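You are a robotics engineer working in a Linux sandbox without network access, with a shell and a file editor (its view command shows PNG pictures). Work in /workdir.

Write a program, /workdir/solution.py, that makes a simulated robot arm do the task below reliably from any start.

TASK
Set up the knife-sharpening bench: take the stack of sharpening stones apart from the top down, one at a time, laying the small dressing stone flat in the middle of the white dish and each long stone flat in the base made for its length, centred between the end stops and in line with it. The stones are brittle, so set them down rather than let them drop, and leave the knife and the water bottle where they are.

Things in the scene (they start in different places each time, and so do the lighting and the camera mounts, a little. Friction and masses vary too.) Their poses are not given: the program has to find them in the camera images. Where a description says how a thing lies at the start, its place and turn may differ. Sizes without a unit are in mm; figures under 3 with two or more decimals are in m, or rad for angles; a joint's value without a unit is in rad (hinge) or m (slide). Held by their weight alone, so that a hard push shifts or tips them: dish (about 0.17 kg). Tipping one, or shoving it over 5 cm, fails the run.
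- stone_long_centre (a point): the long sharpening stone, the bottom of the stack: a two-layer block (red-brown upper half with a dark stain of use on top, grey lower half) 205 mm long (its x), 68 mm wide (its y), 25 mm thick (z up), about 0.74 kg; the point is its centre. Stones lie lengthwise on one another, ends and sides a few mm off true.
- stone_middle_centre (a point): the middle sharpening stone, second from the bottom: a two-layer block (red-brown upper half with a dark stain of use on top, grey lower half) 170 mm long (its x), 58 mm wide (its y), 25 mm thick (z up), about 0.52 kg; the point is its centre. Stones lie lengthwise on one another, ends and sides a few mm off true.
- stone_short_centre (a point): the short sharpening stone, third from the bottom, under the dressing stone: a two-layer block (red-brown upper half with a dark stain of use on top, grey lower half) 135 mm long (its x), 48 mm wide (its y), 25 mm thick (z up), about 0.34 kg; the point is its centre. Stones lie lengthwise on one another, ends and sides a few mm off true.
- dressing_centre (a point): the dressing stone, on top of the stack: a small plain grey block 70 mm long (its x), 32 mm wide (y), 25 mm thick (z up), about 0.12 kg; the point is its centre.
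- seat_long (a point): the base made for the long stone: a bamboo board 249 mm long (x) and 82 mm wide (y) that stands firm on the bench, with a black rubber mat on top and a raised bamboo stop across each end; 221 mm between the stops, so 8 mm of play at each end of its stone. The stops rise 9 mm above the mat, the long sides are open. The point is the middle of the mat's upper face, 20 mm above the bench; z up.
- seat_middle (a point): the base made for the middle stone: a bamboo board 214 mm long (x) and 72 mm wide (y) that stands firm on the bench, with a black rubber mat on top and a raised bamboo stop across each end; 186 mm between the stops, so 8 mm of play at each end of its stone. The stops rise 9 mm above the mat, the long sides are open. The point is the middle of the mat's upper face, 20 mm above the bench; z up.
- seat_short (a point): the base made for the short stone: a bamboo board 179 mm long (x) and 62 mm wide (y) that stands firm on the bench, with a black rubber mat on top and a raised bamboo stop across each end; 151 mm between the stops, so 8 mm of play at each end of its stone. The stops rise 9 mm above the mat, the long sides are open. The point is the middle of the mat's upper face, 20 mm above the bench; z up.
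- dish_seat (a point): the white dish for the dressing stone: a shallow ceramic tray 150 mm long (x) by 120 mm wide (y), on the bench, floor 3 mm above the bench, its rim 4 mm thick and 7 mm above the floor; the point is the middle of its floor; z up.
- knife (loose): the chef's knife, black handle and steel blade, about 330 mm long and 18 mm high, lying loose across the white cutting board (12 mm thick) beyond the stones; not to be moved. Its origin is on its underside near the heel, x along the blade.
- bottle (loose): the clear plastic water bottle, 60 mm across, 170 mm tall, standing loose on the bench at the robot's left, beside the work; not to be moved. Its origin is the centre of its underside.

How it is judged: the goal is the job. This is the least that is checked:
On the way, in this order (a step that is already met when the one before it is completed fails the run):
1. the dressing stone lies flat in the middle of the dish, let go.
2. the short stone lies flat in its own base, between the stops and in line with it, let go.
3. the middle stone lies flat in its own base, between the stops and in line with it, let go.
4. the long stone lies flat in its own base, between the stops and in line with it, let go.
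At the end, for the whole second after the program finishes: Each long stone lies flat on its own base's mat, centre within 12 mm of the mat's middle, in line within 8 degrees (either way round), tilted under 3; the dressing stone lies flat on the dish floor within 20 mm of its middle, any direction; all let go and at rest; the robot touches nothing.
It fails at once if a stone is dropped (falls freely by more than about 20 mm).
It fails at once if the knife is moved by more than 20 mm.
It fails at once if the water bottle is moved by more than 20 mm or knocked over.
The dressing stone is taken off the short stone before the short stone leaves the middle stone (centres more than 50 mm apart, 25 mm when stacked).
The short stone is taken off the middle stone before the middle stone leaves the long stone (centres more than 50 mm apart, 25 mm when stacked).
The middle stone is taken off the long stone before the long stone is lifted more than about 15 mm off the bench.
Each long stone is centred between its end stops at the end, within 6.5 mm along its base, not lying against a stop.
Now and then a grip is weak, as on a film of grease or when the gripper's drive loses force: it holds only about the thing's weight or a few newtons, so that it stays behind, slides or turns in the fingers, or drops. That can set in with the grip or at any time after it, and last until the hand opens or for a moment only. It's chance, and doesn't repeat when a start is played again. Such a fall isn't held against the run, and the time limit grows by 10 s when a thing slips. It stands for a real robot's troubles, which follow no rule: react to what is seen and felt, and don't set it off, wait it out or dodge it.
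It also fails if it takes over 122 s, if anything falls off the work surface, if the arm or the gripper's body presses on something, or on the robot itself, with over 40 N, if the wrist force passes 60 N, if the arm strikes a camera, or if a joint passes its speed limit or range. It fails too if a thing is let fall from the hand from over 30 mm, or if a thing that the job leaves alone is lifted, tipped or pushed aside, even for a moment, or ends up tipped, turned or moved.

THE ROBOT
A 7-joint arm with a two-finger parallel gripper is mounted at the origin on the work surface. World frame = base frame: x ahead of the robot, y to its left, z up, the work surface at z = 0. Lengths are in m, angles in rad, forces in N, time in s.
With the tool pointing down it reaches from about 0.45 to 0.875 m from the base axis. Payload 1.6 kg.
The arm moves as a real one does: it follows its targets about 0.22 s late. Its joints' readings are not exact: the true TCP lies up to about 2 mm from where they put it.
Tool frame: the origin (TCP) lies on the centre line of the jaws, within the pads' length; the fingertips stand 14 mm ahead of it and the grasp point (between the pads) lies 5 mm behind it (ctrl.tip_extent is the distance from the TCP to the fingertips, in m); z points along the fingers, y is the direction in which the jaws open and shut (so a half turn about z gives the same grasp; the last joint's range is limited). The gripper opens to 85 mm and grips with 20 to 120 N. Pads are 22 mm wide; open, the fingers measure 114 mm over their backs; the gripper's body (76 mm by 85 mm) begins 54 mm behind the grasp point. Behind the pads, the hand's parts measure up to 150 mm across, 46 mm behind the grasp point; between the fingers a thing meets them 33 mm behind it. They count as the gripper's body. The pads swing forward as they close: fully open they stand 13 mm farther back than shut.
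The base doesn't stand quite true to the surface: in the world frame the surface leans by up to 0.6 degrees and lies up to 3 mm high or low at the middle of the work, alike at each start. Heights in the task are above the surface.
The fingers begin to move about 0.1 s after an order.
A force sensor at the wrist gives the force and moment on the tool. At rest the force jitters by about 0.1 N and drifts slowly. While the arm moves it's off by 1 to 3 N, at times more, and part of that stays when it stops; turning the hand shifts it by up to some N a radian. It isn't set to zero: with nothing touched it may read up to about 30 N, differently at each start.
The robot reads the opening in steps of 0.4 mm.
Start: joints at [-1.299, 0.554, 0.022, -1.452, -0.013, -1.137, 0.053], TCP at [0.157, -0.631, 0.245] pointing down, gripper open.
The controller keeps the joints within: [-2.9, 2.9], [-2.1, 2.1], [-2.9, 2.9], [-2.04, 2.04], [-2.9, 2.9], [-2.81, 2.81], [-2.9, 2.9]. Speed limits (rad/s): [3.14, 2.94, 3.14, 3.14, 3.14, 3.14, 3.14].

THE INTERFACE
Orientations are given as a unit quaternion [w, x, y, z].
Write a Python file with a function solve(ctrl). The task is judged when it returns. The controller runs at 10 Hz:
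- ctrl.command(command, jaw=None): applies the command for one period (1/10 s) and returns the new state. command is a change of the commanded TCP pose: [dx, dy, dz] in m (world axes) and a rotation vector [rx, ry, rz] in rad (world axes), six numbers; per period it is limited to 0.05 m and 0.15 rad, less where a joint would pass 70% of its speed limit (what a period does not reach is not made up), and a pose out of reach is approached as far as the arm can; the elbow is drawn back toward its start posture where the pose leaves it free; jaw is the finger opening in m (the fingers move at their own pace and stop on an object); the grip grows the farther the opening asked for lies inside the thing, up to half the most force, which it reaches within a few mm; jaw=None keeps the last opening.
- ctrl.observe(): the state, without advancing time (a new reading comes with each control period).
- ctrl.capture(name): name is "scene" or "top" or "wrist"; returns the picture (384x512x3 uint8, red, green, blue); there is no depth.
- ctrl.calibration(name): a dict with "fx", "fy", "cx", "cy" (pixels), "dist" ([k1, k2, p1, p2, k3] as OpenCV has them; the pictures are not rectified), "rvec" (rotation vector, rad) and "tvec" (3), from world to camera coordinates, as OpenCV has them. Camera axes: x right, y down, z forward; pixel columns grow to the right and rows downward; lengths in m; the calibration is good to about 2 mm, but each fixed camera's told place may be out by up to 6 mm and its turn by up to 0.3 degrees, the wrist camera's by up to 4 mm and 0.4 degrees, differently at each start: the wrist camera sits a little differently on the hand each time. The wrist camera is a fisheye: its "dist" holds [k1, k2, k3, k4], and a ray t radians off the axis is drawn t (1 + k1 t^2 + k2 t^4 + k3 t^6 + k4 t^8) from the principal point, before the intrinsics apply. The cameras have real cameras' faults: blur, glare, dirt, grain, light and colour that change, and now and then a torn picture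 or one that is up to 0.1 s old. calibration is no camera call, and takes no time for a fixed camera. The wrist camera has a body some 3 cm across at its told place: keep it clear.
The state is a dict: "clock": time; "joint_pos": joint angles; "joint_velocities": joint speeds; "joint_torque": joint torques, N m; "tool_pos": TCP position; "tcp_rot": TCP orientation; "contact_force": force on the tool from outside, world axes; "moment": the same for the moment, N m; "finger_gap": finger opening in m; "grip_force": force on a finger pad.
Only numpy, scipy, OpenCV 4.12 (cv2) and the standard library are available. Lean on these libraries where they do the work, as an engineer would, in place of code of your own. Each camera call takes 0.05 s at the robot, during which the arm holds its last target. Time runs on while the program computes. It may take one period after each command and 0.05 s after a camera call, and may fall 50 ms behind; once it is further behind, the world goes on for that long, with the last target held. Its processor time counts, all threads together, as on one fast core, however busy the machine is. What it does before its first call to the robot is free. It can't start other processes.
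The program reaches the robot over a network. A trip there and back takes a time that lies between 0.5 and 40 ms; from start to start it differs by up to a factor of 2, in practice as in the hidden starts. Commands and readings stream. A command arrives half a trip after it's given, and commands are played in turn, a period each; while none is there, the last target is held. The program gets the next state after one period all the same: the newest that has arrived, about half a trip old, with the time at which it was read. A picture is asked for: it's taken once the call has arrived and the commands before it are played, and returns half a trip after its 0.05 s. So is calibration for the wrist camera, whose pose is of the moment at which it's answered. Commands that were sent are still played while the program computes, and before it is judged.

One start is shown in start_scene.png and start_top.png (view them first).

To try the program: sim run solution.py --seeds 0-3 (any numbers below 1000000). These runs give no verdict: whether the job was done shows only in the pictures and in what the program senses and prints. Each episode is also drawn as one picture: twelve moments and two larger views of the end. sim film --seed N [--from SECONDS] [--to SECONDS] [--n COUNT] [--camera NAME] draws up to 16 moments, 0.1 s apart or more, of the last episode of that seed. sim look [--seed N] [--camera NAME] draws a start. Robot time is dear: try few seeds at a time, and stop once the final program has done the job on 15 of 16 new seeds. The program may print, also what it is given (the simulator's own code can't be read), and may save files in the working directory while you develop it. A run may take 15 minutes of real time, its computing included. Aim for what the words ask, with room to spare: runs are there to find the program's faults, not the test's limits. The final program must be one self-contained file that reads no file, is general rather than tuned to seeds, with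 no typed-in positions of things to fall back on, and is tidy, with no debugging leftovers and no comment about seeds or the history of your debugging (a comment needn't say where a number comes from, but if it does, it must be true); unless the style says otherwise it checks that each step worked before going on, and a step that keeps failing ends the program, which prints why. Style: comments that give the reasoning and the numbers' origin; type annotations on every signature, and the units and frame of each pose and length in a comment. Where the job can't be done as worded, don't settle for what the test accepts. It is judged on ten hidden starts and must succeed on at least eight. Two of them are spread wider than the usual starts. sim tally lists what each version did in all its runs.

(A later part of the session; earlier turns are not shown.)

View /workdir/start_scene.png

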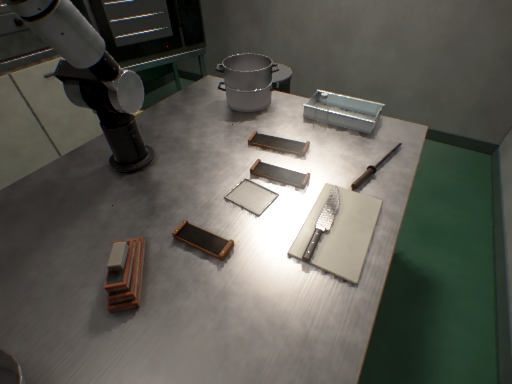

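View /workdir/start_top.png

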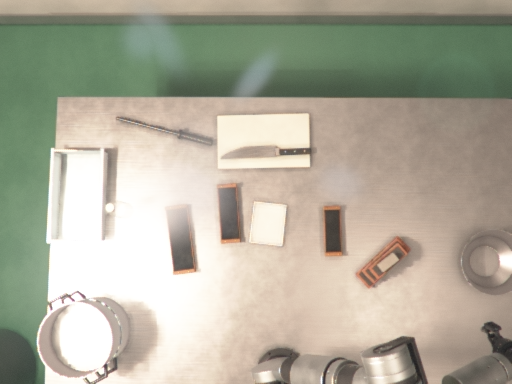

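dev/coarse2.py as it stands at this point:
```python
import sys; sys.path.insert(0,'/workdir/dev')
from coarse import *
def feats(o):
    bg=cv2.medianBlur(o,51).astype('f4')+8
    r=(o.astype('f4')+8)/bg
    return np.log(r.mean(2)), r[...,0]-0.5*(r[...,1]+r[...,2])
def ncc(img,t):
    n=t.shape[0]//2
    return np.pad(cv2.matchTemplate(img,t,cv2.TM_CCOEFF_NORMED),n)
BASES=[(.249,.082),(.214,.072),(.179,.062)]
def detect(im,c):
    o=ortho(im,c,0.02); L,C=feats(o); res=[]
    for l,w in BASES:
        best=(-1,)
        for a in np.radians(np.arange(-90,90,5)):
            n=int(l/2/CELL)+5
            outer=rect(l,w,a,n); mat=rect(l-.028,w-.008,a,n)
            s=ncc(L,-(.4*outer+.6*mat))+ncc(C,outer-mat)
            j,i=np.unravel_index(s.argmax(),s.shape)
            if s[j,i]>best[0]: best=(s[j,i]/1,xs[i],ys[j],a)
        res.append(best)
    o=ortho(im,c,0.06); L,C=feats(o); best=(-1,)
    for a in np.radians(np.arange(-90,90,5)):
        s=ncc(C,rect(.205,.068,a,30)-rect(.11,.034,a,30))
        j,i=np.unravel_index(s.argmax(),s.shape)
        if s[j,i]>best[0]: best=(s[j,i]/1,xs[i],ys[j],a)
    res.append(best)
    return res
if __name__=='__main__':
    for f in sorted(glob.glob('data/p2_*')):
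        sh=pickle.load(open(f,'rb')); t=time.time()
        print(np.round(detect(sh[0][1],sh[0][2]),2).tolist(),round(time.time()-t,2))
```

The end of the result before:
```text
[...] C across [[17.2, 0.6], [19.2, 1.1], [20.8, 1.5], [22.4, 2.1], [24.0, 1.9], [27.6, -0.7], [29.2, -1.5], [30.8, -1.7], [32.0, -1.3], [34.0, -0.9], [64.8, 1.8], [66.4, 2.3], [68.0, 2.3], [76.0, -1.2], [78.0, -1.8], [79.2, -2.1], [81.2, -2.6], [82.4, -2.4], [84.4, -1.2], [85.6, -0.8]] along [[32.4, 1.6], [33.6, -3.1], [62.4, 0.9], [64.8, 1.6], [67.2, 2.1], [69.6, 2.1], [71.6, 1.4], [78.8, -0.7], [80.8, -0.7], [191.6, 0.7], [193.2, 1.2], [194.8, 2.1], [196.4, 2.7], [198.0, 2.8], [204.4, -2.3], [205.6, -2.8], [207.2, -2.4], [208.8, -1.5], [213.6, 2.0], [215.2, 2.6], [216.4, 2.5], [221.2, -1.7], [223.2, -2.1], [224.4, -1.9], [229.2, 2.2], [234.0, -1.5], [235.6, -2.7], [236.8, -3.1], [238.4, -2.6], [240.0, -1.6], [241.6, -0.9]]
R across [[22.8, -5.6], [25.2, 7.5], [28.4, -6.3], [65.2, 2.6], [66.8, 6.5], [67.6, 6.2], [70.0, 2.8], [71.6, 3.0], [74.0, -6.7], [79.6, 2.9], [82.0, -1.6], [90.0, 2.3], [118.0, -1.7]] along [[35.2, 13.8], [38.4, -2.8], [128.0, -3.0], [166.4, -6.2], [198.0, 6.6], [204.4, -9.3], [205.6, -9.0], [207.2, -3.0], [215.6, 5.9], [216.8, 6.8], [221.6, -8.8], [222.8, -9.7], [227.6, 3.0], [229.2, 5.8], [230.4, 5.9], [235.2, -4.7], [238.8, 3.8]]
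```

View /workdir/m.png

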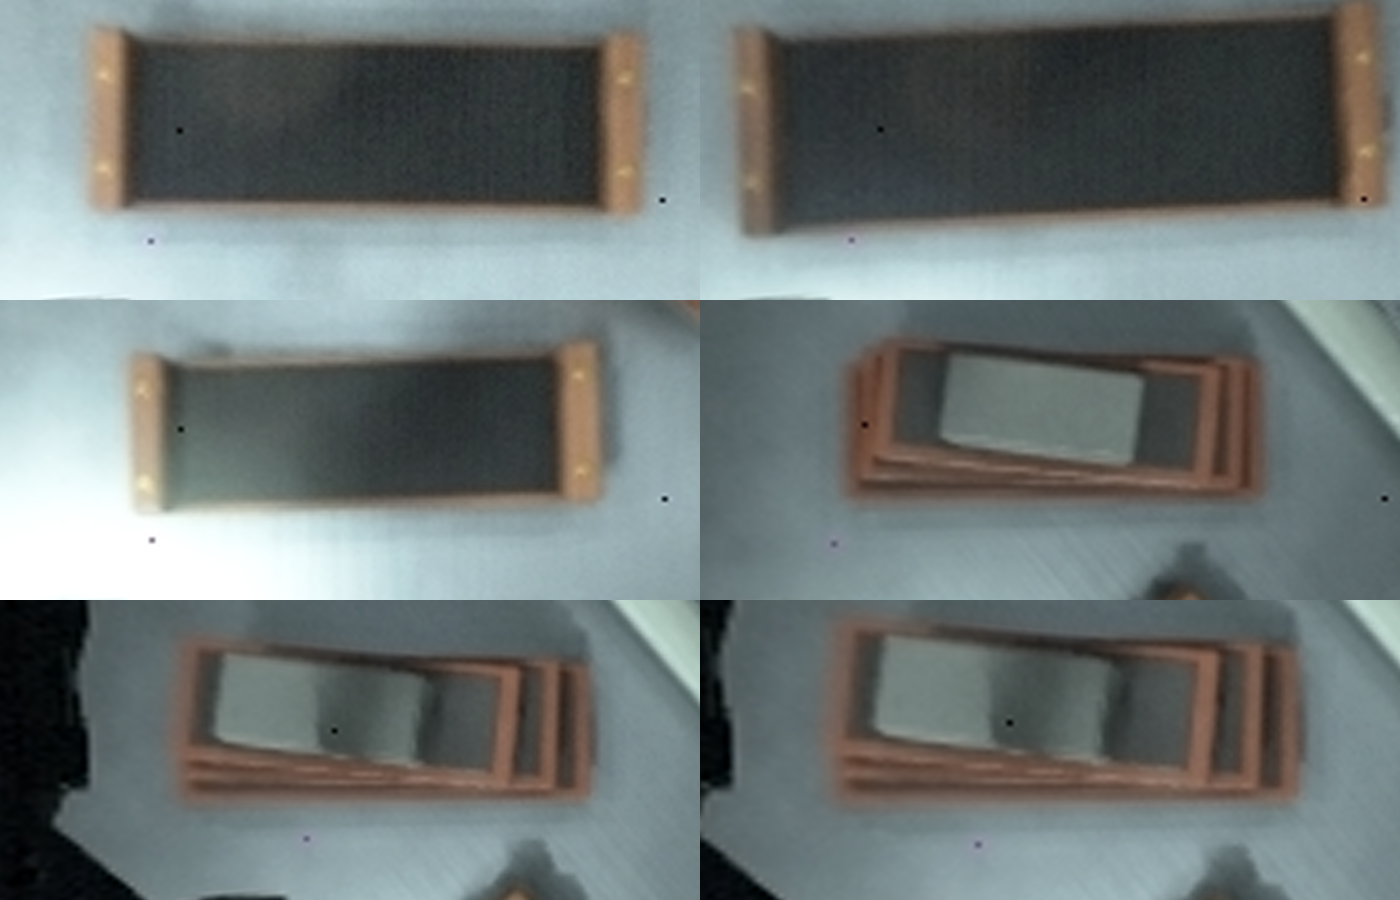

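```bash
cd /workdir; cat > dev/part1.py <<'E'
"""Set up the knife-sharpening bench: unstack four stones into their dish and bases.

The fixed top camera gives the rough layout. It may be over a centimetre out, more than the 8 mm
of play between a base's stops, so every grasp and set-down is aimed with the wrist camera: box
models of the things are fitted to the edges in its pictures, in one Kalman filter that also
learns the cameras' mounting errors and the lean of the bench. Each stone is looked at before it
is gripped, in the hand, and after it is let go; one that has slipped, fallen or ended up off
centre is found again and gripped anew.

Units are m, rad, N and s. Poses are in the world (robot base) frame unless a comment says
otherwise. A thing's own frame has x along its length, y across it and z up.
"""
from __future__ import annotations

import itertools
from dataclasses import dataclass
from typing import Any, Callable, Iterator, Sequence

import cv2
import numpy as np
from scipy.linalg import block_diag
from scipy.ndimage import gaussian_filter1d
from scipy.spatial.transform import Rotation

cv2.setNumThreads(1)  # all threads' time is charged to the robot's clock, so more gain nothing

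Array = np.ndarray
MM = 1e-3
DEG = np.pi / 180

# Sizes from the task: length and width in m, in the thing's own frame.
STONE_SIZES = {"dressing": (0.070, 0.032), "short": (0.135, 0.048),
               "middle": (0.170, 0.058), "long": (0.205, 0.068)}  # from the top down
BASE_SIZES = {"short": (0.179, 0.062), "middle": (0.214, 0.072), "long": (0.249, 0.082)}
DISH_SIZE = (0.150, 0.120)
THICKNESS = 0.025  # m, of every stone
MAT_HEIGHT, STOP_RISE, STOP_LENGTH = 0.020, 0.009, 0.014  # m
DISH_FLOOR, DISH_RISE, DISH_WALL = 0.003, 0.007, 0.004  # m
# Not given in the task but measured in wrist close-ups, m.
MAT_INSET = 0.004  # from the board's long sides
STAIN_INSET = (0.006, 0.004)  # from a stone's ends and sides

# How a surface looks whatever the light: darker than its neighbours, red-brown, or neither.
PLAIN, DARK, RED = 0, 1, 2


class Failure(Exception):
    """A step kept failing; the message says which and why."""


# ---------------------------------------------------------------------------------- geometry

@dataclass(frozen=True)
class Pose:
    """A frame in its parent frame: origin p (m) and axes R (columns)."""
    p: Array
    R: Array

    @staticmethod
    def at(x: float = 0.0, y: float = 0.0, z: float = 0.0, yaw: float = 0.0) -> Pose:
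        """An upright frame at (x, y, z) m of its parent, turned by yaw rad."""
        return Pose(np.array([x, y, z], float), turn([0, 0, yaw]))

    def __matmul__(self, child: Pose) -> Pose:
        return Pose(self.p + self.R @ child.p, self.R @ child.R)

    def inv(self) -> Pose:
        return Pose(-self.R.T @ self.p, self.R.T)

    def apply(self, points: Array) -> Array:
        """Points (m) of this frame in the parent frame."""
        return points @ self.R.T + self.p

    def nudged(self, step: Array) -> Pose:
        """Shifted by step[:3] (m) and turned in place by step[3:] (rad), in the parent's axes."""
        return Pose(self.p + step[:3], turn(step[3:]) @ self.R)

    def raised(self, height: float) -> Pose:
        """Shifted by height (m) along the parent's z."""
        return Pose(self.p + [0, 0, height], self.R)

    @property
    def yaw(self) -> float:
        """Heading of the x axis in the parent frame, rad."""
        return float(np.arctan2(self.R[1, 0], self.R[0, 0]))


def turn(rotvec: Sequence[float] | Array) -> Array:
    """The matrix of a rotation vector (rad)."""
    return cv2.Rodrigues(np.asarray(rotvec, float))[0]


def rotvec_of(matrix: Array) -> Array:
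    """The rotation vector (rad) of a matrix."""
    return Rotation.from_matrix(matrix).as_rotvec()


def unit(vectors: Array) -> Array:
    return vectors / np.maximum(np.linalg.norm(vectors, axis=-1, keepdims=True), 1e-12)


def box(length: float, width: float, z0: float, z1: float, x: float = 0.0, y: float = 0.0) -> Array:
    """Low and high corner of a box centred on (x, y); m, in the frame of the thing it is part of."""
    return np.array([[x - length / 2, y - width / 2, z0], [x + length / 2, y + width / 2, z1]])


class Body:
    """A rigid thing modelled as boxes, with points sampled along the boxes' edges."""

    def __init__(self, name: str, parts: Sequence[tuple[Array, int]] = (),
                 edge_error: float = 0.35) -> None:
        self.name = name
        self.boxes = np.array([part for part, _ in parts]).reshape(-1, 2, 3)  # m, own frame
        self.looks = np.array([look for _, look in parts], int)
        self.edge_error = edge_error  # pixels by which a whole edge may seem out of place
        self.pose = Pose.at()  # world frame
        rows = []
        for edge, (corners, axis, i, j) in enumerate(
                itertools.product(self.boxes, range(3), (0, 1), (0, 1))):
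            start, end = corners[:, axis]
            if end - start < 0.02:  # too short to show as a line
                continue
            # About 5 mm apart, and clear of the corners, which blur rounds off.
            for along in np.linspace(start + 4 * MM, end - 4 * MM, int((end - start) / (5 * MM))):
                point = np.roll([along, corners[i, (axis + 1) % 3], corners[j, (axis + 2) % 3]], axis)
                rows.append([*point, *np.eye(3)[axis], edge])
        table = np.array(rows).reshape(-1, 7)
        self.points, self.tangents, self.edges = table[:, :3], table[:, 3:6], table[:, 6].astype(int)

    def cast(self, origins: Array, rays: Array) -> tuple[Array, Array]:
        """Distance (m; inf for a miss) and look of what unit rays meet first; world frame."""
        start = np.atleast_2d(self.pose.inv().apply(origins)).T[:, None, :]
        slope = 1 / ((rays @ self.pose.R).T[:, None, :] + 1e-12)
        low = (self.boxes[:, 0].T[:, :, None] - start) * slope
        high = (self.boxes[:, 1].T[:, :, None] - start) * slope
        enter, leave = np.minimum(low, high).max(0), np.maximum(low, high).min(0)
        distance = np.where((enter <= leave) & (leave > 0), enter, np.inf)
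        return distance.min(0), self.looks[distance.argmin(0)]


def make_stone(name: str) -> Body:
    """A stone, with its origin at its centre."""
    length, width = STONE_SIZES[name]
    top = THICKNESS / 2
    if name == "dressing":
        return Body("dressing stone", [(box(length, width, -top, top), PLAIN)], edge_error=0.8)
    stain = box(length - 2 * STAIN_INSET[0], width - 2 * STAIN_INSET[1], top, top + 0.1 * MM)
    return Body(f"{name} stone", [(box(length, width, -top, 0), PLAIN),
                                  (box(length, width, 0, top), RED), (stain, DARK)])


def make_base(name: str) -> Body:
    """A base, with its origin in the middle of the mat's upper face."""
    length, width = BASE_SIZES[name]
    under_mat = -2 * MM  # the mat's thickness is a guess; it hardly shows
    stops = [(box(STOP_LENGTH, width, under_mat, STOP_RISE, x=side * (length - STOP_LENGTH) / 2), RED)
             for side in (-1, 1)]
    mat = box(length - 2 * STOP_LENGTH, width - 2 * MAT_INSET, under_mat, 0)
    return Body(f"{name} base", [(box(length, width, -MAT_HEIGHT, under_mat), RED), (mat, DARK), *stops])


def make_dish() -> Body:
    """The dish, with its origin in the middle of its floor."""
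    length, width = DISH_SIZE
    parts = [box(length - 2 * DISH_WALL, width - 2 * DISH_WALL, -DISH_FLOOR, 0)]
    for side in (-1, 1):
        parts.append(box(DISH_WALL, width, -DISH_FLOOR, DISH_RISE, x=side * (length - DISH_WALL) / 2))
        parts.append(box(length, DISH_WALL, -DISH_FLOOR, DISH_RISE, y=side * (width - DISH_WALL) / 2))
    return Body("dish", [(part, PLAIN) for part in parts], edge_error=1.2)


def make_hand(tcp: Pose, gap: float) -> Body:
    """What the hand hides, with the TCP at tcp (world) and the jaws gap (m) apart.

    The boxes (m, tool frame) follow the task's hand sizes, a few mm larger all round.
    """
    hand = Body("hand")
    parts = [box(0.085, 0.095, -0.30, -0.054), box(0.048, 0.16, -0.11, -0.033)]
    for side in (-1, 1):
        parts.append(box(0.030, 0.026, -0.04, 0.015, y=side * (gap / 2 + 0.010)))
        parts.append(box(0.044, 0.040, -0.04, -0.018, y=side * (gap / 2 + 0.017)))
    hand.boxes, hand.looks, hand.pose = np.array(parts), np.full(len(parts), -1), tcp
    return hand


# ---------------------------------------------------------------------------------- pictures

class View:
    """A picture, the calibration it was taken with and the hand that may be in the way."""

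    def __init__(self, camera: str, image: Array, calibration: dict[str, Any], hand: Body) -> None:
        self.camera, self.image, self.hand = camera, image, hand
        # The camera's frame in the world, as told.
        self.told = Pose(np.asarray(calibration["tvec"], float), turn(calibration["rvec"])).inv()
        self.focal = np.array([calibration["fx"], calibration["fy"]])
        self.centre = np.array([calibration["cx"], calibration["cy"]])
        self.dist = np.asarray(calibration["dist"], float)
        # The grey bench fills the middle of every picture, so its colour is the light's.
        light = np.median(image[96:288:4, 128:384:4].reshape(-1, 3), axis=0) + 1
        balanced = image.astype(np.float32) * (light.mean() / light).astype(np.float32)
        luma = balanced @ np.float32([0.299, 0.587, 0.114])
        self.luma_red = np.dstack([luma, balanced[..., 0] - luma])

    def pixels(self, points: Array) -> Array:
        """Where points (m, camera frame) are drawn.

        Written out because OpenCV's projectors also work out Jacobians, at many times the cost.
        """
        x, y, z = np.moveaxis(points, -1, 0)
        if self.camera == "wrist":
            radius = np.hypot(x, y) + 1e-12
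            angle = np.arctan2(radius, z)
            scale = angle * np.polyval([*self.dist[3::-1], 1], angle ** 2) / radius
            drawn = [x * scale, y * scale]
        else:
            k1, k2, p1, p2, k3 = self.dist
            x, y = x / np.maximum(z, MM), y / np.maximum(z, MM)
            r2 = x * x + y * y
            scale = np.polyval([k3, k2, k1, 1], r2)
            drawn = [x * scale + 2 * p1 * x * y + p2 * (r2 + 2 * x * x),
                     y * scale + 2 * p2 * x * y + p1 * (r2 + 2 * y * y)]
        return np.stack(drawn, -1) * self.focal + self.centre

    def shows(self, pixels: Array) -> Array:
        """Which pixels lie inside the picture and, for the fisheye, inside its dark rim."""
        inside = np.all((pixels > 2) & (pixels < np.array(self.image.shape[1::-1]) - 3), axis=-1)
        if self.camera == "wrist":
            inside &= np.linalg.norm(pixels - self.centre, axis=-1) < 1.4 * self.focal[0]
        return inside


@dataclass
class Edges:
    """A body's edge points that should show in a picture, and what is found across them."""
    jacobian: Array  # pixels across the edge per unit of (body's, camera's) state
    response: Array  # per point and offset: how much the picture looks like that edge there
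    ids: Array  # which of the body's edges each point lies on
    pixels: Array


STEP = 0.5  # pixels between the offsets at which an edge is looked for
WEAK_EDGE = 0.03  # relative contrast per pixel: about three times the pictures' grain


# ---------------------------------------------------------------------------------- estimation

class World:
    """The poses of all things and the cameras' mounting errors, with their joint covariance.

    Each has six states: a shift (m) and a turn (rad). They are in world axes for a thing, and in
    the told camera frame for a mount, whose pose is the true camera frame in the told one.
    """

    def __init__(self) -> None:
        self.bench = Body("bench")
        self.stack = Body("stack")  # where the stones would lie if they were stacked true
        self.mounts = {camera: Body(camera) for camera in ("top", "scene", "wrist")}
        self.stones = {name: make_stone(name) for name in STONE_SIZES}
        self.seats = {"dressing": make_dish(), **{name: make_base(name) for name in BASE_SIZES}}
        self.bodies = [self.bench, self.stack, *self.mounts.values(),
                       *self.stones.values(), *self.seats.values()]
        self.located: list[Body] = []  # the things that can hide one another
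        self.cov = np.zeros((6 * len(self.bodies),) * 2)
        self.rng = np.random.default_rng(0)
        # Standard deviations are about half the task's bounds.
        for camera, shift, angle in (("top", 3.5, 0.17), ("scene", 3.5, 0.17), ("wrist", 2.2, 0.22)):
            self.reset(self.mounts[camera], Pose.at(), [shift * MM] * 3 + [angle * DEG] * 3)

    def slot(self, body: Body) -> Array:
        return 6 * self.bodies.index(body) + np.arange(6)

    def reset(self, body: Body, pose: Pose, sigma: Sequence[float], on: Body | None = None) -> None:
        """Put body at pose (world), unsure by sigma (m and rad, own axes) relative to `on`."""
        body.pose = pose
        slot = self.slot(body)
        follow = np.eye(len(self.cov))
        follow[slot] = 0
        if on is not None:
            lever = np.eye(6)
            lever[:3, 3:] = np.cross(np.eye(3), pose.p - on.pose.p).T
            follow[np.ix_(slot, self.slot(on))] = lever
        axes = block_diag(pose.R, pose.R) * np.asarray(sigma)
        self.cov = follow @ self.cov @ follow.T
        self.cov[np.ix_(slot, slot)] += axes @ axes.T
        if len(body.boxes) and body not in self.located:
            self.located.append(body)

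    def lay(self, body: Body, spot: Array, height: float, shift: float, angle: float) -> None:
        """Put body level, height (m) above the bench, at spot (x, y in m and yaw; world).

        The spot is unsure by shift (m) and angle (rad).
        """
        x, y, _ = self.bench.pose.inv().apply(np.array([spot[0], spot[1], 0]))
        self.reset(body, self.bench.pose @ Pose.at(x, y, height, spot[2]),
                   [shift, shift, 0.2 * MM, 0, 0, angle], on=self.bench)

    def allow_for_arm_error(self) -> None:
        """The TCP's reading is up to 2 mm out, differently in each posture: to the wrist camera
        the whole bench seems to shift a little from look to look."""
        shift = np.zeros((len(self.cov), 3))
        for body in self.bodies:
            if body not in self.mounts.values():
                shift[self.slot(body)[:3]] = 0.6 * MM * np.eye(3)
        self.cov += shift @ shift.T

    def save(self) -> tuple[list[Pose], Array, list[Body]]:
        return [body.pose for body in self.bodies], self.cov.copy(), list(self.located)

    def restore(self, saved: tuple[list[Pose], Array, list[Body]]) -> None:
        for body, pose in zip(self.bodies, saved[0]):
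            body.pose = pose
        self.cov, self.located = saved[1].copy(), list(saved[2])

    def eye(self, view: View) -> Pose:
        """The best estimate of the camera's frame in the world."""
        return view.told @ self.mounts[view.camera].pose

    @staticmethod
    def cast(bodies: Sequence[Body], origins: Array, rays: Array) -> tuple[Array, Array]:
        """Distance (m) and look of what unit rays (world) meet first; a miss is plain bench."""
        nearest, looks = np.full(len(rays), np.inf), np.full(len(rays), PLAIN)
        for body in bodies:
            distance, look = body.cast(origins, rays)
            looks = np.where(distance < nearest, look, looks)
            nearest = np.minimum(distance, nearest)
        return nearest, looks

    def edges(self, view: View, body: Body, reach: int) -> Edges:
        """Look for body's edges up to reach offsets to either side of where they should be."""
        eye = self.eye(view)
        points, tangents = body.pose.apply(body.points), body.tangents @ body.pose.R.T
        rays, distance = unit(points - eye.p), np.linalg.norm(points - eye.p, axis=1)
        across = unit(np.cross(rays, tangents))
        aside = 0.7 * across / view.focal[0]  # to see what lies 0.7 pixels to either side
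        hit, looks = self.cast([*self.located, view.hand], eye.p,
                               np.vstack([rays, rays - aside, rays + aside]))
        _, before, after = looks.reshape(3, -1)
        local = eye.inv().apply(points)
        pixels = view.pixels(local)
        keep = ((hit[:len(rays)] > distance - 0.5 * MM) & (np.minimum(before, after) >= 0)
                & ((before != after) | (before == PLAIN)) & view.shows(pixels))
        if not keep.any():
            return Edges(np.zeros((0, 12)), np.zeros((0, 2 * reach + 1)), body.edges[keep], pixels[keep])
        points, tangents, across, before, after, local, pixels = (
            values[keep] for values in (points, tangents, across, before, after, local, pixels))

        # Pixels per metre in camera axes; then the edge's direction and normal in the picture.
        slopes = (view.pixels(local[:, None] + 1e-5 * np.eye(3)) - pixels[:, None]) / 1e-5
        along = unit(np.einsum("nk,nkj->nj", tangents @ eye.R, slopes))
        normal = along[:, ::-1] * [1, -1]
        normal *= np.sign(np.einsum("nk,nkj,nj->n", across @ eye.R, slopes, normal))[:, None]
        pull = np.einsum("nkj,nj->nk", slopes, normal)
        pull_world = pull @ eye.R.T
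        jacobian = np.hstack([pull_world, np.cross(points - body.pose.p, pull_world),
                              -pull, -np.cross(local, pull)])

        offsets = STEP * np.arange(-reach - 1, reach + 2)
        line = pixels[:, None] + offsets[:, None] * normal[:, None]
        profile = np.mean([cv2.remap(view.luma_red, np.float32(line + k * along[:, None]), None,
                                     cv2.INTER_CUBIC, borderMode=cv2.BORDER_REPLICATE)
                           for k in (-1, 0, 1)], axis=0)
        level = profile[..., 0].mean(1)[:, None, None] + 15  # the offset tames grain in the dark
        luma, red = np.moveaxis((profile[:, 2:] - profile[:, :-2]) / (2 * STEP * level), -1, 0)
        brighter = ((before == DARK) * 1.0 - (after == DARK))[:, None]
        redder = ((after == RED) * 1.0 - (before == RED))[:, None]
        # Beside a dark face the sign of the step in brightness is known. Elsewhere glare and
        # shade decide it, so there the step in redness counts for more.
        response = np.where(brighter != 0, brighter * luma + redder * red,
                            np.where(redder != 0, 2 * redder * red + 0.3 * abs(luma), 0.7 * abs(luma)))
        return Edges(jacobian, response, body.edges[keep], pixels)

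    def search(self, found: Sequence[tuple[Array, Array]], mean: Array, spread: Array) -> Array:
        """The state at which most edges line up (cross-entropy search).

        found holds (jacobian, response) per picture; states are whitened, so the prior is a unit
        Gaussian about zero. The search starts from mean + spread @ noise.
        """
        jacobian = np.vstack([each for each, _ in found])
        response = np.vstack([each for _, each in found])
        every = max(1, len(jacobian) // 120)
        jacobian, response = jacobian[::every], response[::every]
        evidence = response / (abs(response) + 2 * WEAK_EDGE)
        reach, rows = response.shape[1] // 2, np.arange(len(response))
        best = mean
        for count, blur in ((2500, 3.0), (700, 2.0), (500, 1.0), (400, 1.0)):
            table = np.pad(gaussian_filter1d(evidence, blur, axis=1), ((0, 0), (1, 1)))
            states = np.vstack([best, best + self.rng.standard_normal((count, spread.shape[1])) @ spread.T])
            columns = np.clip(np.rint(states @ jacobian.T / STEP).astype(int) + reach + 1, 0, 2 * reach + 2)
            score = table[rows, columns].mean(1) - 0.003 * (states ** 2).sum(1)
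            elite = states[np.argsort(-score)[:30]]
            best, spread = elite[0], (elite - elite[0]).T / np.sqrt(len(elite))
        return best

    def fit(self, views: Sequence[View], body: Body, enough: float = 0.5) -> float:
        """Fit body to the pictures and return the share of its edge points that were found.

        The estimate is kept only if that share is at least `enough`.
        """
        saved = self.save()
        slots = [np.r_[self.slot(body), self.slot(self.mounts[view.camera])] for view in views]
        # Whitened coordinates of the states that the pictures bear on; the rest follow them.
        seen = np.unique(slots)
        values, vectors = np.linalg.eigh(self.cov[np.ix_(seen, seen)])
        live = values > 1e-12
        root = self.cov[:, seen] @ vectors[:, live] / np.sqrt(values[live])
        size = root.shape[1]
        state, share, information = np.zeros(size), 0.0, np.eye(size)
        for reach in (32, 12, 6):
            edges = [self.edges(view, body, reach) for view in views]
            found = [(each.jacobian @ root[slot], each.response) for each, slot in zip(edges, slots)]
            jacobian, response = (np.vstack(each) for each in zip(*found))
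            if len(jacobian) < 12:
                share = 0.0
                break
            step = self.search(found, np.zeros(size), 1.3 * np.eye(size)) if reach == 32 else np.zeros(size)
            ids = np.unique(np.concatenate([each.ids + 1000 * k for k, each in enumerate(edges)]),
                            return_inverse=True)[1]
            for _ in range(3):
                offset, strength = nearest_peaks(response, jacobian @ step)
                miss = offset - jacobian @ step
                # A point is good to 0.5 pixels; faint or stray ones count for less.
                weight = strength ** 2 / (strength ** 2 + WEAK_EDGE ** 2) / (1 + (miss / 0.8) ** 2) / 0.5 ** 2
                # All points of an edge share its error, so that part of their weight is taken out.
                pooled = np.zeros((ids.max() + 1, size + 1))
                rows = np.column_stack([jacobian, offset])
                np.add.at(pooled, ids, weight[:, None] * rows)
                normal = (rows.T * weight) @ rows - (pooled.T / (np.bincount(ids, weight) + body.edge_error ** -2)) @ pooled
                information = normal[:-1, :-1] + np.eye(size)
                step = np.linalg.solve(information, normal[:-1, -1] - state)
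            share = float(np.mean((strength > WEAK_EDGE) & (abs(miss) < 0.7 + body.edge_error)))
            state = state + step
            for each, pose, change in zip(self.bodies, saved[0], (root @ state).reshape(-1, 6)):
                each.pose = pose.nudged(change)
        if share < enough:
            self.restore(saved)
        else:
            self.cov = self.cov - root @ (np.eye(size) - np.linalg.inv(information)) @ root.T
        return share


def nearest_peaks(response: Array, expected: Array) -> tuple[Array, Array]:
    """Offset (pixels) and height of each row's best peak near its expected offset; 0 high if none."""
    reach, rows = response.shape[1] // 2, np.arange(len(response))
    left, middle, right = response[:, :-2], response[:, 1:-1], response[:, 2:]
    away = STEP * np.arange(1 - reach, reach) - expected[:, None]
    merit = np.where((middle >= left) & (middle > right) & (middle > 0) & (abs(away) < 2.5),
                     middle * np.exp(-away ** 2 / 2), 0)
    peak = merit.argmax(1)
    left, middle, right, any_found = (each[rows, peak] for each in (left, middle, right, merit > 0))
    fraction = 0.5 * (left - right) / np.minimum(left - 2 * middle + right, -1e-9)  # parabola's top
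    return np.where(any_found, STEP * (peak + 1 - reach + fraction), expected), middle * any_found


# ---------------------------------------------------------------------------------- rough search

CELL = 0.004  # m per cell of a plan: about one pixel of the top camera


class Plan:
    """A horizontal grid onto which pictures are redrawn, to search them for rectangles."""

    def __init__(self, world: World, centre: Array, half_size: tuple[float, float]) -> None:
        """centre (x, y) and half_size are in m, world frame."""
        self.world, self.centre = world, np.asarray(centre, float)
        x, y = (CELL * np.arange(-round(half / CELL), round(half / CELL) + 1) for half in half_size)
        self.xy = np.stack(np.meshgrid(x, y), -1) + self.centre

    def redraw(self, view: View, height: float) -> tuple[Array, Array, Array]:
        """Brightness, redness and visibility of the plane height (m) above the bench.

        The first two are relative to the bench around, which takes out glare and tint.
        """
        eye = self.world.eye(view)
        points = np.dstack([self.xy, np.full(self.xy.shape[:2], self.world.bench.pose.p[2] + height)])
        pixels = view.pixels(eye.inv().apply(points))
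        drawn = cv2.remap(view.image, np.float32(pixels), None, cv2.INTER_LINEAR,
                          borderMode=cv2.BORDER_REPLICATE)
        ratio = (drawn + np.float32(8)) / (cv2.medianBlur(drawn, 51) + np.float32(8))
        rays = unit(points[::3, ::3] - eye.p)
        clear = np.isinf(view.hand.cast(eye.p, rays.reshape(-1, 3))[0]).reshape(rays.shape[:2])
        clear = cv2.resize(cv2.erode(np.uint8(clear), None), drawn.shape[1::-1]) > 0
        return np.log(ratio.mean(2)), ratio[..., 0] - ratio[..., 1:].mean(2), clear & view.shows(pixels)

    def scan(self, layers: Array, rate: Callable[[Array, float], list[Array]],
             allowed: Array, count: int) -> list[list[tuple[float, Array]]]:
        """Turn the layers through half a turn, rating every cell at each yaw, and list the best.

        rate(turned layers, yaw) gives one map per kind of thing, whose length runs along the rows.
        For each kind the result lists (score, spot): x, y (m) and yaw (rad), world frame.
        """
        rows, columns = allowed.shape
        best, yaws = None, None
        for yaw in np.arange(-90, 90, 5) * DEG:
            cos, sin = abs(np.cos(yaw)), abs(np.sin(yaw))
            size = np.array([columns * cos + rows * sin, columns * sin + rows * cos]).astype(int)
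            warp = cv2.getRotationMatrix2D(((columns - 1) / 2, (rows - 1) / 2), yaw / DEG, 1)
            warp[:, 2] += (size - [columns, rows]) / 2
            maps = np.array([cv2.warpAffine(each, warp, (columns, rows), flags=cv2.WARP_INVERSE_MAP | cv2.INTER_LINEAR)
                             for each in rate(cv2.warpAffine(layers, warp, tuple(size)), yaw)])
            if best is None:
                best, yaws = maps, np.full(maps.shape, yaw)
            yaws[maps > best] = yaw
            best = np.maximum(best, maps)
        lists = []
        for score, yaw in zip(np.where(allowed, best, -np.inf), yaws):
            lists.append([])
            for _ in range(count):
                cell = np.unravel_index(score.argmax(), score.shape)
                lists[-1].append((float(score[cell]), np.append(self.xy[cell], yaw[cell])))
                score[np.linalg.norm(self.xy - self.xy[cell], axis=-1) < 0.03] = -np.inf
        return lists

    def within_reach(self) -> Array:
        """The cells that the arm can work at, generously: the task gives 0.45 to 0.875 m."""
        radius = np.linalg.norm(self.xy, axis=-1)
        return (radius > 0.35) & (radius < 0.9)


def cells(length: float) -> int:
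    """The odd number of cells nearest to length (m)."""
    return 2 * round((length / CELL - 1) / 2) + 1


def total(layer: Array, size: tuple[int, int]) -> Array:
    """The sum over a rectangle of cells centred on each cell."""
    return cv2.boxFilter(layer, -1, size, normalize=False)


def likeness(layer: Array, rectangles: Sequence[tuple[float, float, float]], grain: float) -> Array:
    """Correlation of a layer with nested rectangles (length, width in m, weight) on a narrow margin.

    The margin is narrow, 12 mm, because the next thing may stand only 30 mm away. `grain` keeps
    faint patterns from scoring.
    """
    window = (cells(rectangles[0][0]) + 6, cells(rectangles[0][1]) + 6)
    pattern, product = np.zeros(window), 0
    for length, width, weight in rectangles:
        i, j = (window[0] - cells(length)) // 2, (window[1] - cells(width)) // 2
        pattern[i:-i, j:-j] += weight
        product = product + weight * total(layer, (cells(length), cells(width)))
    mean, square = cv2.blur(layer, window), cv2.blur(layer * layer, window)
    return ((product / pattern.size - float(pattern.mean()) * mean)
            / (float(pattern.std()) * np.sqrt(abs(square - mean * mean) + grain ** 2)))


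def find_layout(plan: Plan, views: Sequence[View]) -> dict[str, Array]:
    """Rough spots (x, y in m, yaw in rad; world) of the three bases and the stack."""
    layers = np.zeros((*plan.xy.shape[:2], 3), np.float32)
    weights = np.full_like(layers, 1e-3)
    for view in views:
        luma, red, shown = plan.redraw(view, MAT_HEIGHT)
        _, high_red, high_shown = plan.redraw(view, 2 * THICKNESS)
        weight = np.dstack([shown, shown, high_shown])
        layers += weight * np.dstack([luma, red, high_red])
        weights += weight

    def rate(turned: Array, yaw: float) -> list[Array]:
        luma, red, high_red = cv2.split(turned)
        maps = []
        for length, width in BASE_SIZES.values():  # a dark mat in a red-brown frame
            mat = (length - 2 * STOP_LENGTH, width - 2 * MAT_INSET)
            maps.append((likeness(luma, [(length, width, -0.4), (*mat, -0.6)], 0.03)
                         + likeness(red, [(length, width, 1), (mat[0], mat[1] - 0.004, -1)], 0.01)) / 2)
        # The stack is red-brown too, but with the pale dressing stone where a base is darkest.
        long, dressing = STONE_SIZES["long"], STONE_SIZES["dressing"]
        maps.append(0.7 * likeness(high_red, [(*long, 1), (0.11, 0.034, -1)], 0.01)
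                    + 0.3 * likeness(luma, [(*long, -1), (*dressing, 1.5)], 0.03))
        return maps

    candidates = plan.scan(layers / weights, rate, plan.within_reach(), 6)
    # The bases are much alike, so take the best way to give each thing a place of its own.
    apart = (choice for choice in itertools.product(*candidates)
             if all(np.linalg.norm(a[1][:2] - b[1][:2]) > 0.07 for a, b in itertools.combinations(choice, 2)))
    choice = max(apart, key=lambda each: sum(score for score, _ in each), default=None)
    if choice is None:
        raise Failure("the bases and the stack do not show in the pictures")
    return {name: spot for name, (_, spot) in zip([*BASE_SIZES, "stack"], choice)}


def find_outlines(plan: Plan, views: Sequence[View], height: float,
                  sizes: Sequence[tuple[float, float]], allowed: Array,
                  count: int) -> list[list[tuple[float, Array]]]:
    """The likeliest spots of rectangles (length, width in m) height (m) above the bench.

    Only the outline counts: white or grey things may be brighter or darker than the bench. Glare
    falls elsewhere in each picture, so the pictures' edges are pooled.
    """
    pooled, weight = np.zeros((*allowed.shape, 2), np.float32), np.full(allowed.shape, 0.5, np.float32)
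    for view in views:
        luma, red, shown = plan.redraw(view, height)
        slope = [cv2.Sobel(layer, -1, 1, 0, scale=1 / 8) + 1j * cv2.Sobel(layer, -1, 0, 1, scale=1 / 8)
                 for layer in (luma, red)]
        # Squaring doubles the angle, so that a step up and a step down count alike.
        doubled = sum(each ** 2 for each in slope) / (sum(abs(each) ** 2 for each in slope) + WEAK_EDGE ** 2)
        pooled += np.dstack([doubled.real, doubled.imag]) * shown[..., None]
        weight += shown

    def rate(turned: Array, yaw: float) -> list[Array]:
        crosswise = turned @ np.float32([np.cos(2 * yaw), np.sin(2 * yaw)])
        maps = []
        for length, width in sizes:
            ends, flanks = cv2.blur(crosswise, (3, cells(width))), cv2.blur(-crosswise, (cells(length), 3))
            sides = np.array([np.roll(each, sign * round(span / 2 / CELL), axis) for sign in (-1, 1)
                              for each, span, axis in ((ends, length, 1), (flanks, width, 0))])
            maps.append((sides.mean(0) + sides.min(0)) / 2)  # two or three sides are not enough
        return maps

    return plan.scan(pooled / weight[..., None], rate, allowed, count)
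E
cat > dev/t1.py <<'E'
import sys; sys.path.insert(0,'/workdir/dev')
from part1 import *
import pickle,glob,time
np.set_printoptions(precision=3,suppress=True,linewidth=200)
def mk(s):
    n,im,c,st=s; q=st['tcp_rot']
    return View(n,im,c,make_hand(Pose(np.array(st['tool_pos']),Rotation.from_quat([*q[1:],q[0]]).as_matrix()),st['finger_gap']))
def overlay(w,v,bodies,k=3):
    im=cv2.resize(v.image[...,::-1],None,fx=k,fy=k,interpolation=cv2.INTER_CUBIC); allp=[]
    for b in bodies:
        e=w.edges(v,b,6)
        if not len(e.ids): continue
        o,s=nearest_peaks(e.response,np.zeros(len(e.ids)))
        for p,oo,ss in zip(e.pixels,o,s):
            cv2.circle(im,tuple(np.round((p+.5)*k-.5).astype(int)),1,(0,255,0) if ss>WEAK_EDGE and abs(oo)<1.05 else (0,0,255),-1)
        allp.append(e.pixels)
    c=(np.vstack(allp).mean(0)*k).astype(int) if allp else np.array([256*k,192*k])
    return im,c
def crop(im,c,w,h):
    return cv2.getRectSubPix(im,(w,h),(float(c[0]),float(c[1])))
if __name__=='__main__':
  out=[]
  for f in sorted(glob.glob('data/p2_*')):
    sh=pickle.load(open(f,'rb')); t=time.time()
    top,scene=mk(sh[0]),mk(sh[1]); w=World()
    w.reset(w.bench,Pose.at(.5,0,0),[0,0,1.7*MM,.3*DEG,.3*DEG,0])
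    plan=Plan(w,[0.5,0],(.36,.76)); lay=find_layout(plan,[top]); t1=time.time()
    for n in BASE_SIZES: w.lay(w.seats[n],lay[n],MAT_HEIGHT,.012,3*DEG)
    sh_=[w.fit([top],w.seats[n]) for n in BASE_SIZES]; t2=time.time()
    sh2=[w.fit([scene],w.seats[n]) for n in BASE_SIZES]
    ok=plan.within_reach()
    for s in lay.values(): ok&=np.linalg.norm(plan.xy-s[:2],axis=-1)>.09
    t3=time.time();d=find_outlines(plan,[top,scene],.008,[DISH_SIZE],ok,3)[0];t4=time.time()
    w.lay(w.seats['dressing'],d[0][1],DISH_FLOOR,.01,3*DEG); sd=w.fit([top,scene],w.seats['dressing'])
    w.lay(w.stack,lay['stack'],0,.01,3*DEG)
    for k,n in enumerate(reversed(STONE_SIZES)): w.reset(w.stones[n],w.stack.pose@Pose.at(z=THICKNESS*(k+.5)),[.004,.003,.0002,0,0,2*DEG],on=w.stack)
    print(np.array(sh_),np.array(sh2),[round(x[0],2) for x in d],round(sd,2),np.array([t1-t,t2-t1,t4-t3]))
    im,c=overlay(w,top,w.located,2); out.append(im[320:620,200:1000])
  cv2.imwrite('m.png',np.vstack([np.hstack(out[i:i+2]) for i in range(0,12,2)]))
E
OMP_NUM_THREADS=1 python dev/t1.py
```

View /workdir/m.png

```text
[1.    0.981 0.997] [0.94  0.866 0.921] [0.49, 0.13, 0.13] 0.99 [0.563 0.075 0.121]
[1.    0.997 1.   ] [0.838 0.942 0.843] [0.52, 0.2, 0.16] 0.97 [0.505 0.065 0.114]
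[0.991 1.    0.989] [0.904 0.71  0.823] [0.5, 0.17, 0.16] 0.99 [0.505 0.063 0.109]
[1.    1.    0.995] [0.929 0.884 0.83 ] [0.47, 0.16, 0.14] 0.99 [0.498 0.064 0.11 ]
[0.996 0.996 0.997] [0.915 0.955 0.848] [0.42, 0.12, 0.12] 0.99 [0.477 0.06  0.108]
[1.    1.    0.997] [0.925 0.925 0.813] [0.46, 0.14, 0.11] 0.99 [0.49  0.062 0.112]
[0.95  0.988 0.995] [0.934 0.88  0.83 ] [0.46, 0.16, 0.15] 0.97 [0.49  0.066 0.111]
[0.986 0.968 0.992] [0.939 0.829 0.813] [0.51, 0.17, 0.15] 1.0 [0.492 0.065 0.112]
[1.   1.   0.97] [0.904 0.74  0.897] [0.55, 0.15, 0.14] 0.99 [0.492 0.062 0.116]
[1.    0.993 0.967] [0.534 0.847 0.757] [0.32, 0.16, 0.15] 0.75 [0.502 0.063 0.118]
[1. 1. 1.] [0.806 0.95  0.867] [0.43, 0.14, 0.14] 0.95 [0.52  0.065 0.116]
[1.    0.985 0.984] [0.888 0.979 0.848] [0.5, 0.14, 0.12] 0.99 [0.481 0.062 0.118]
```

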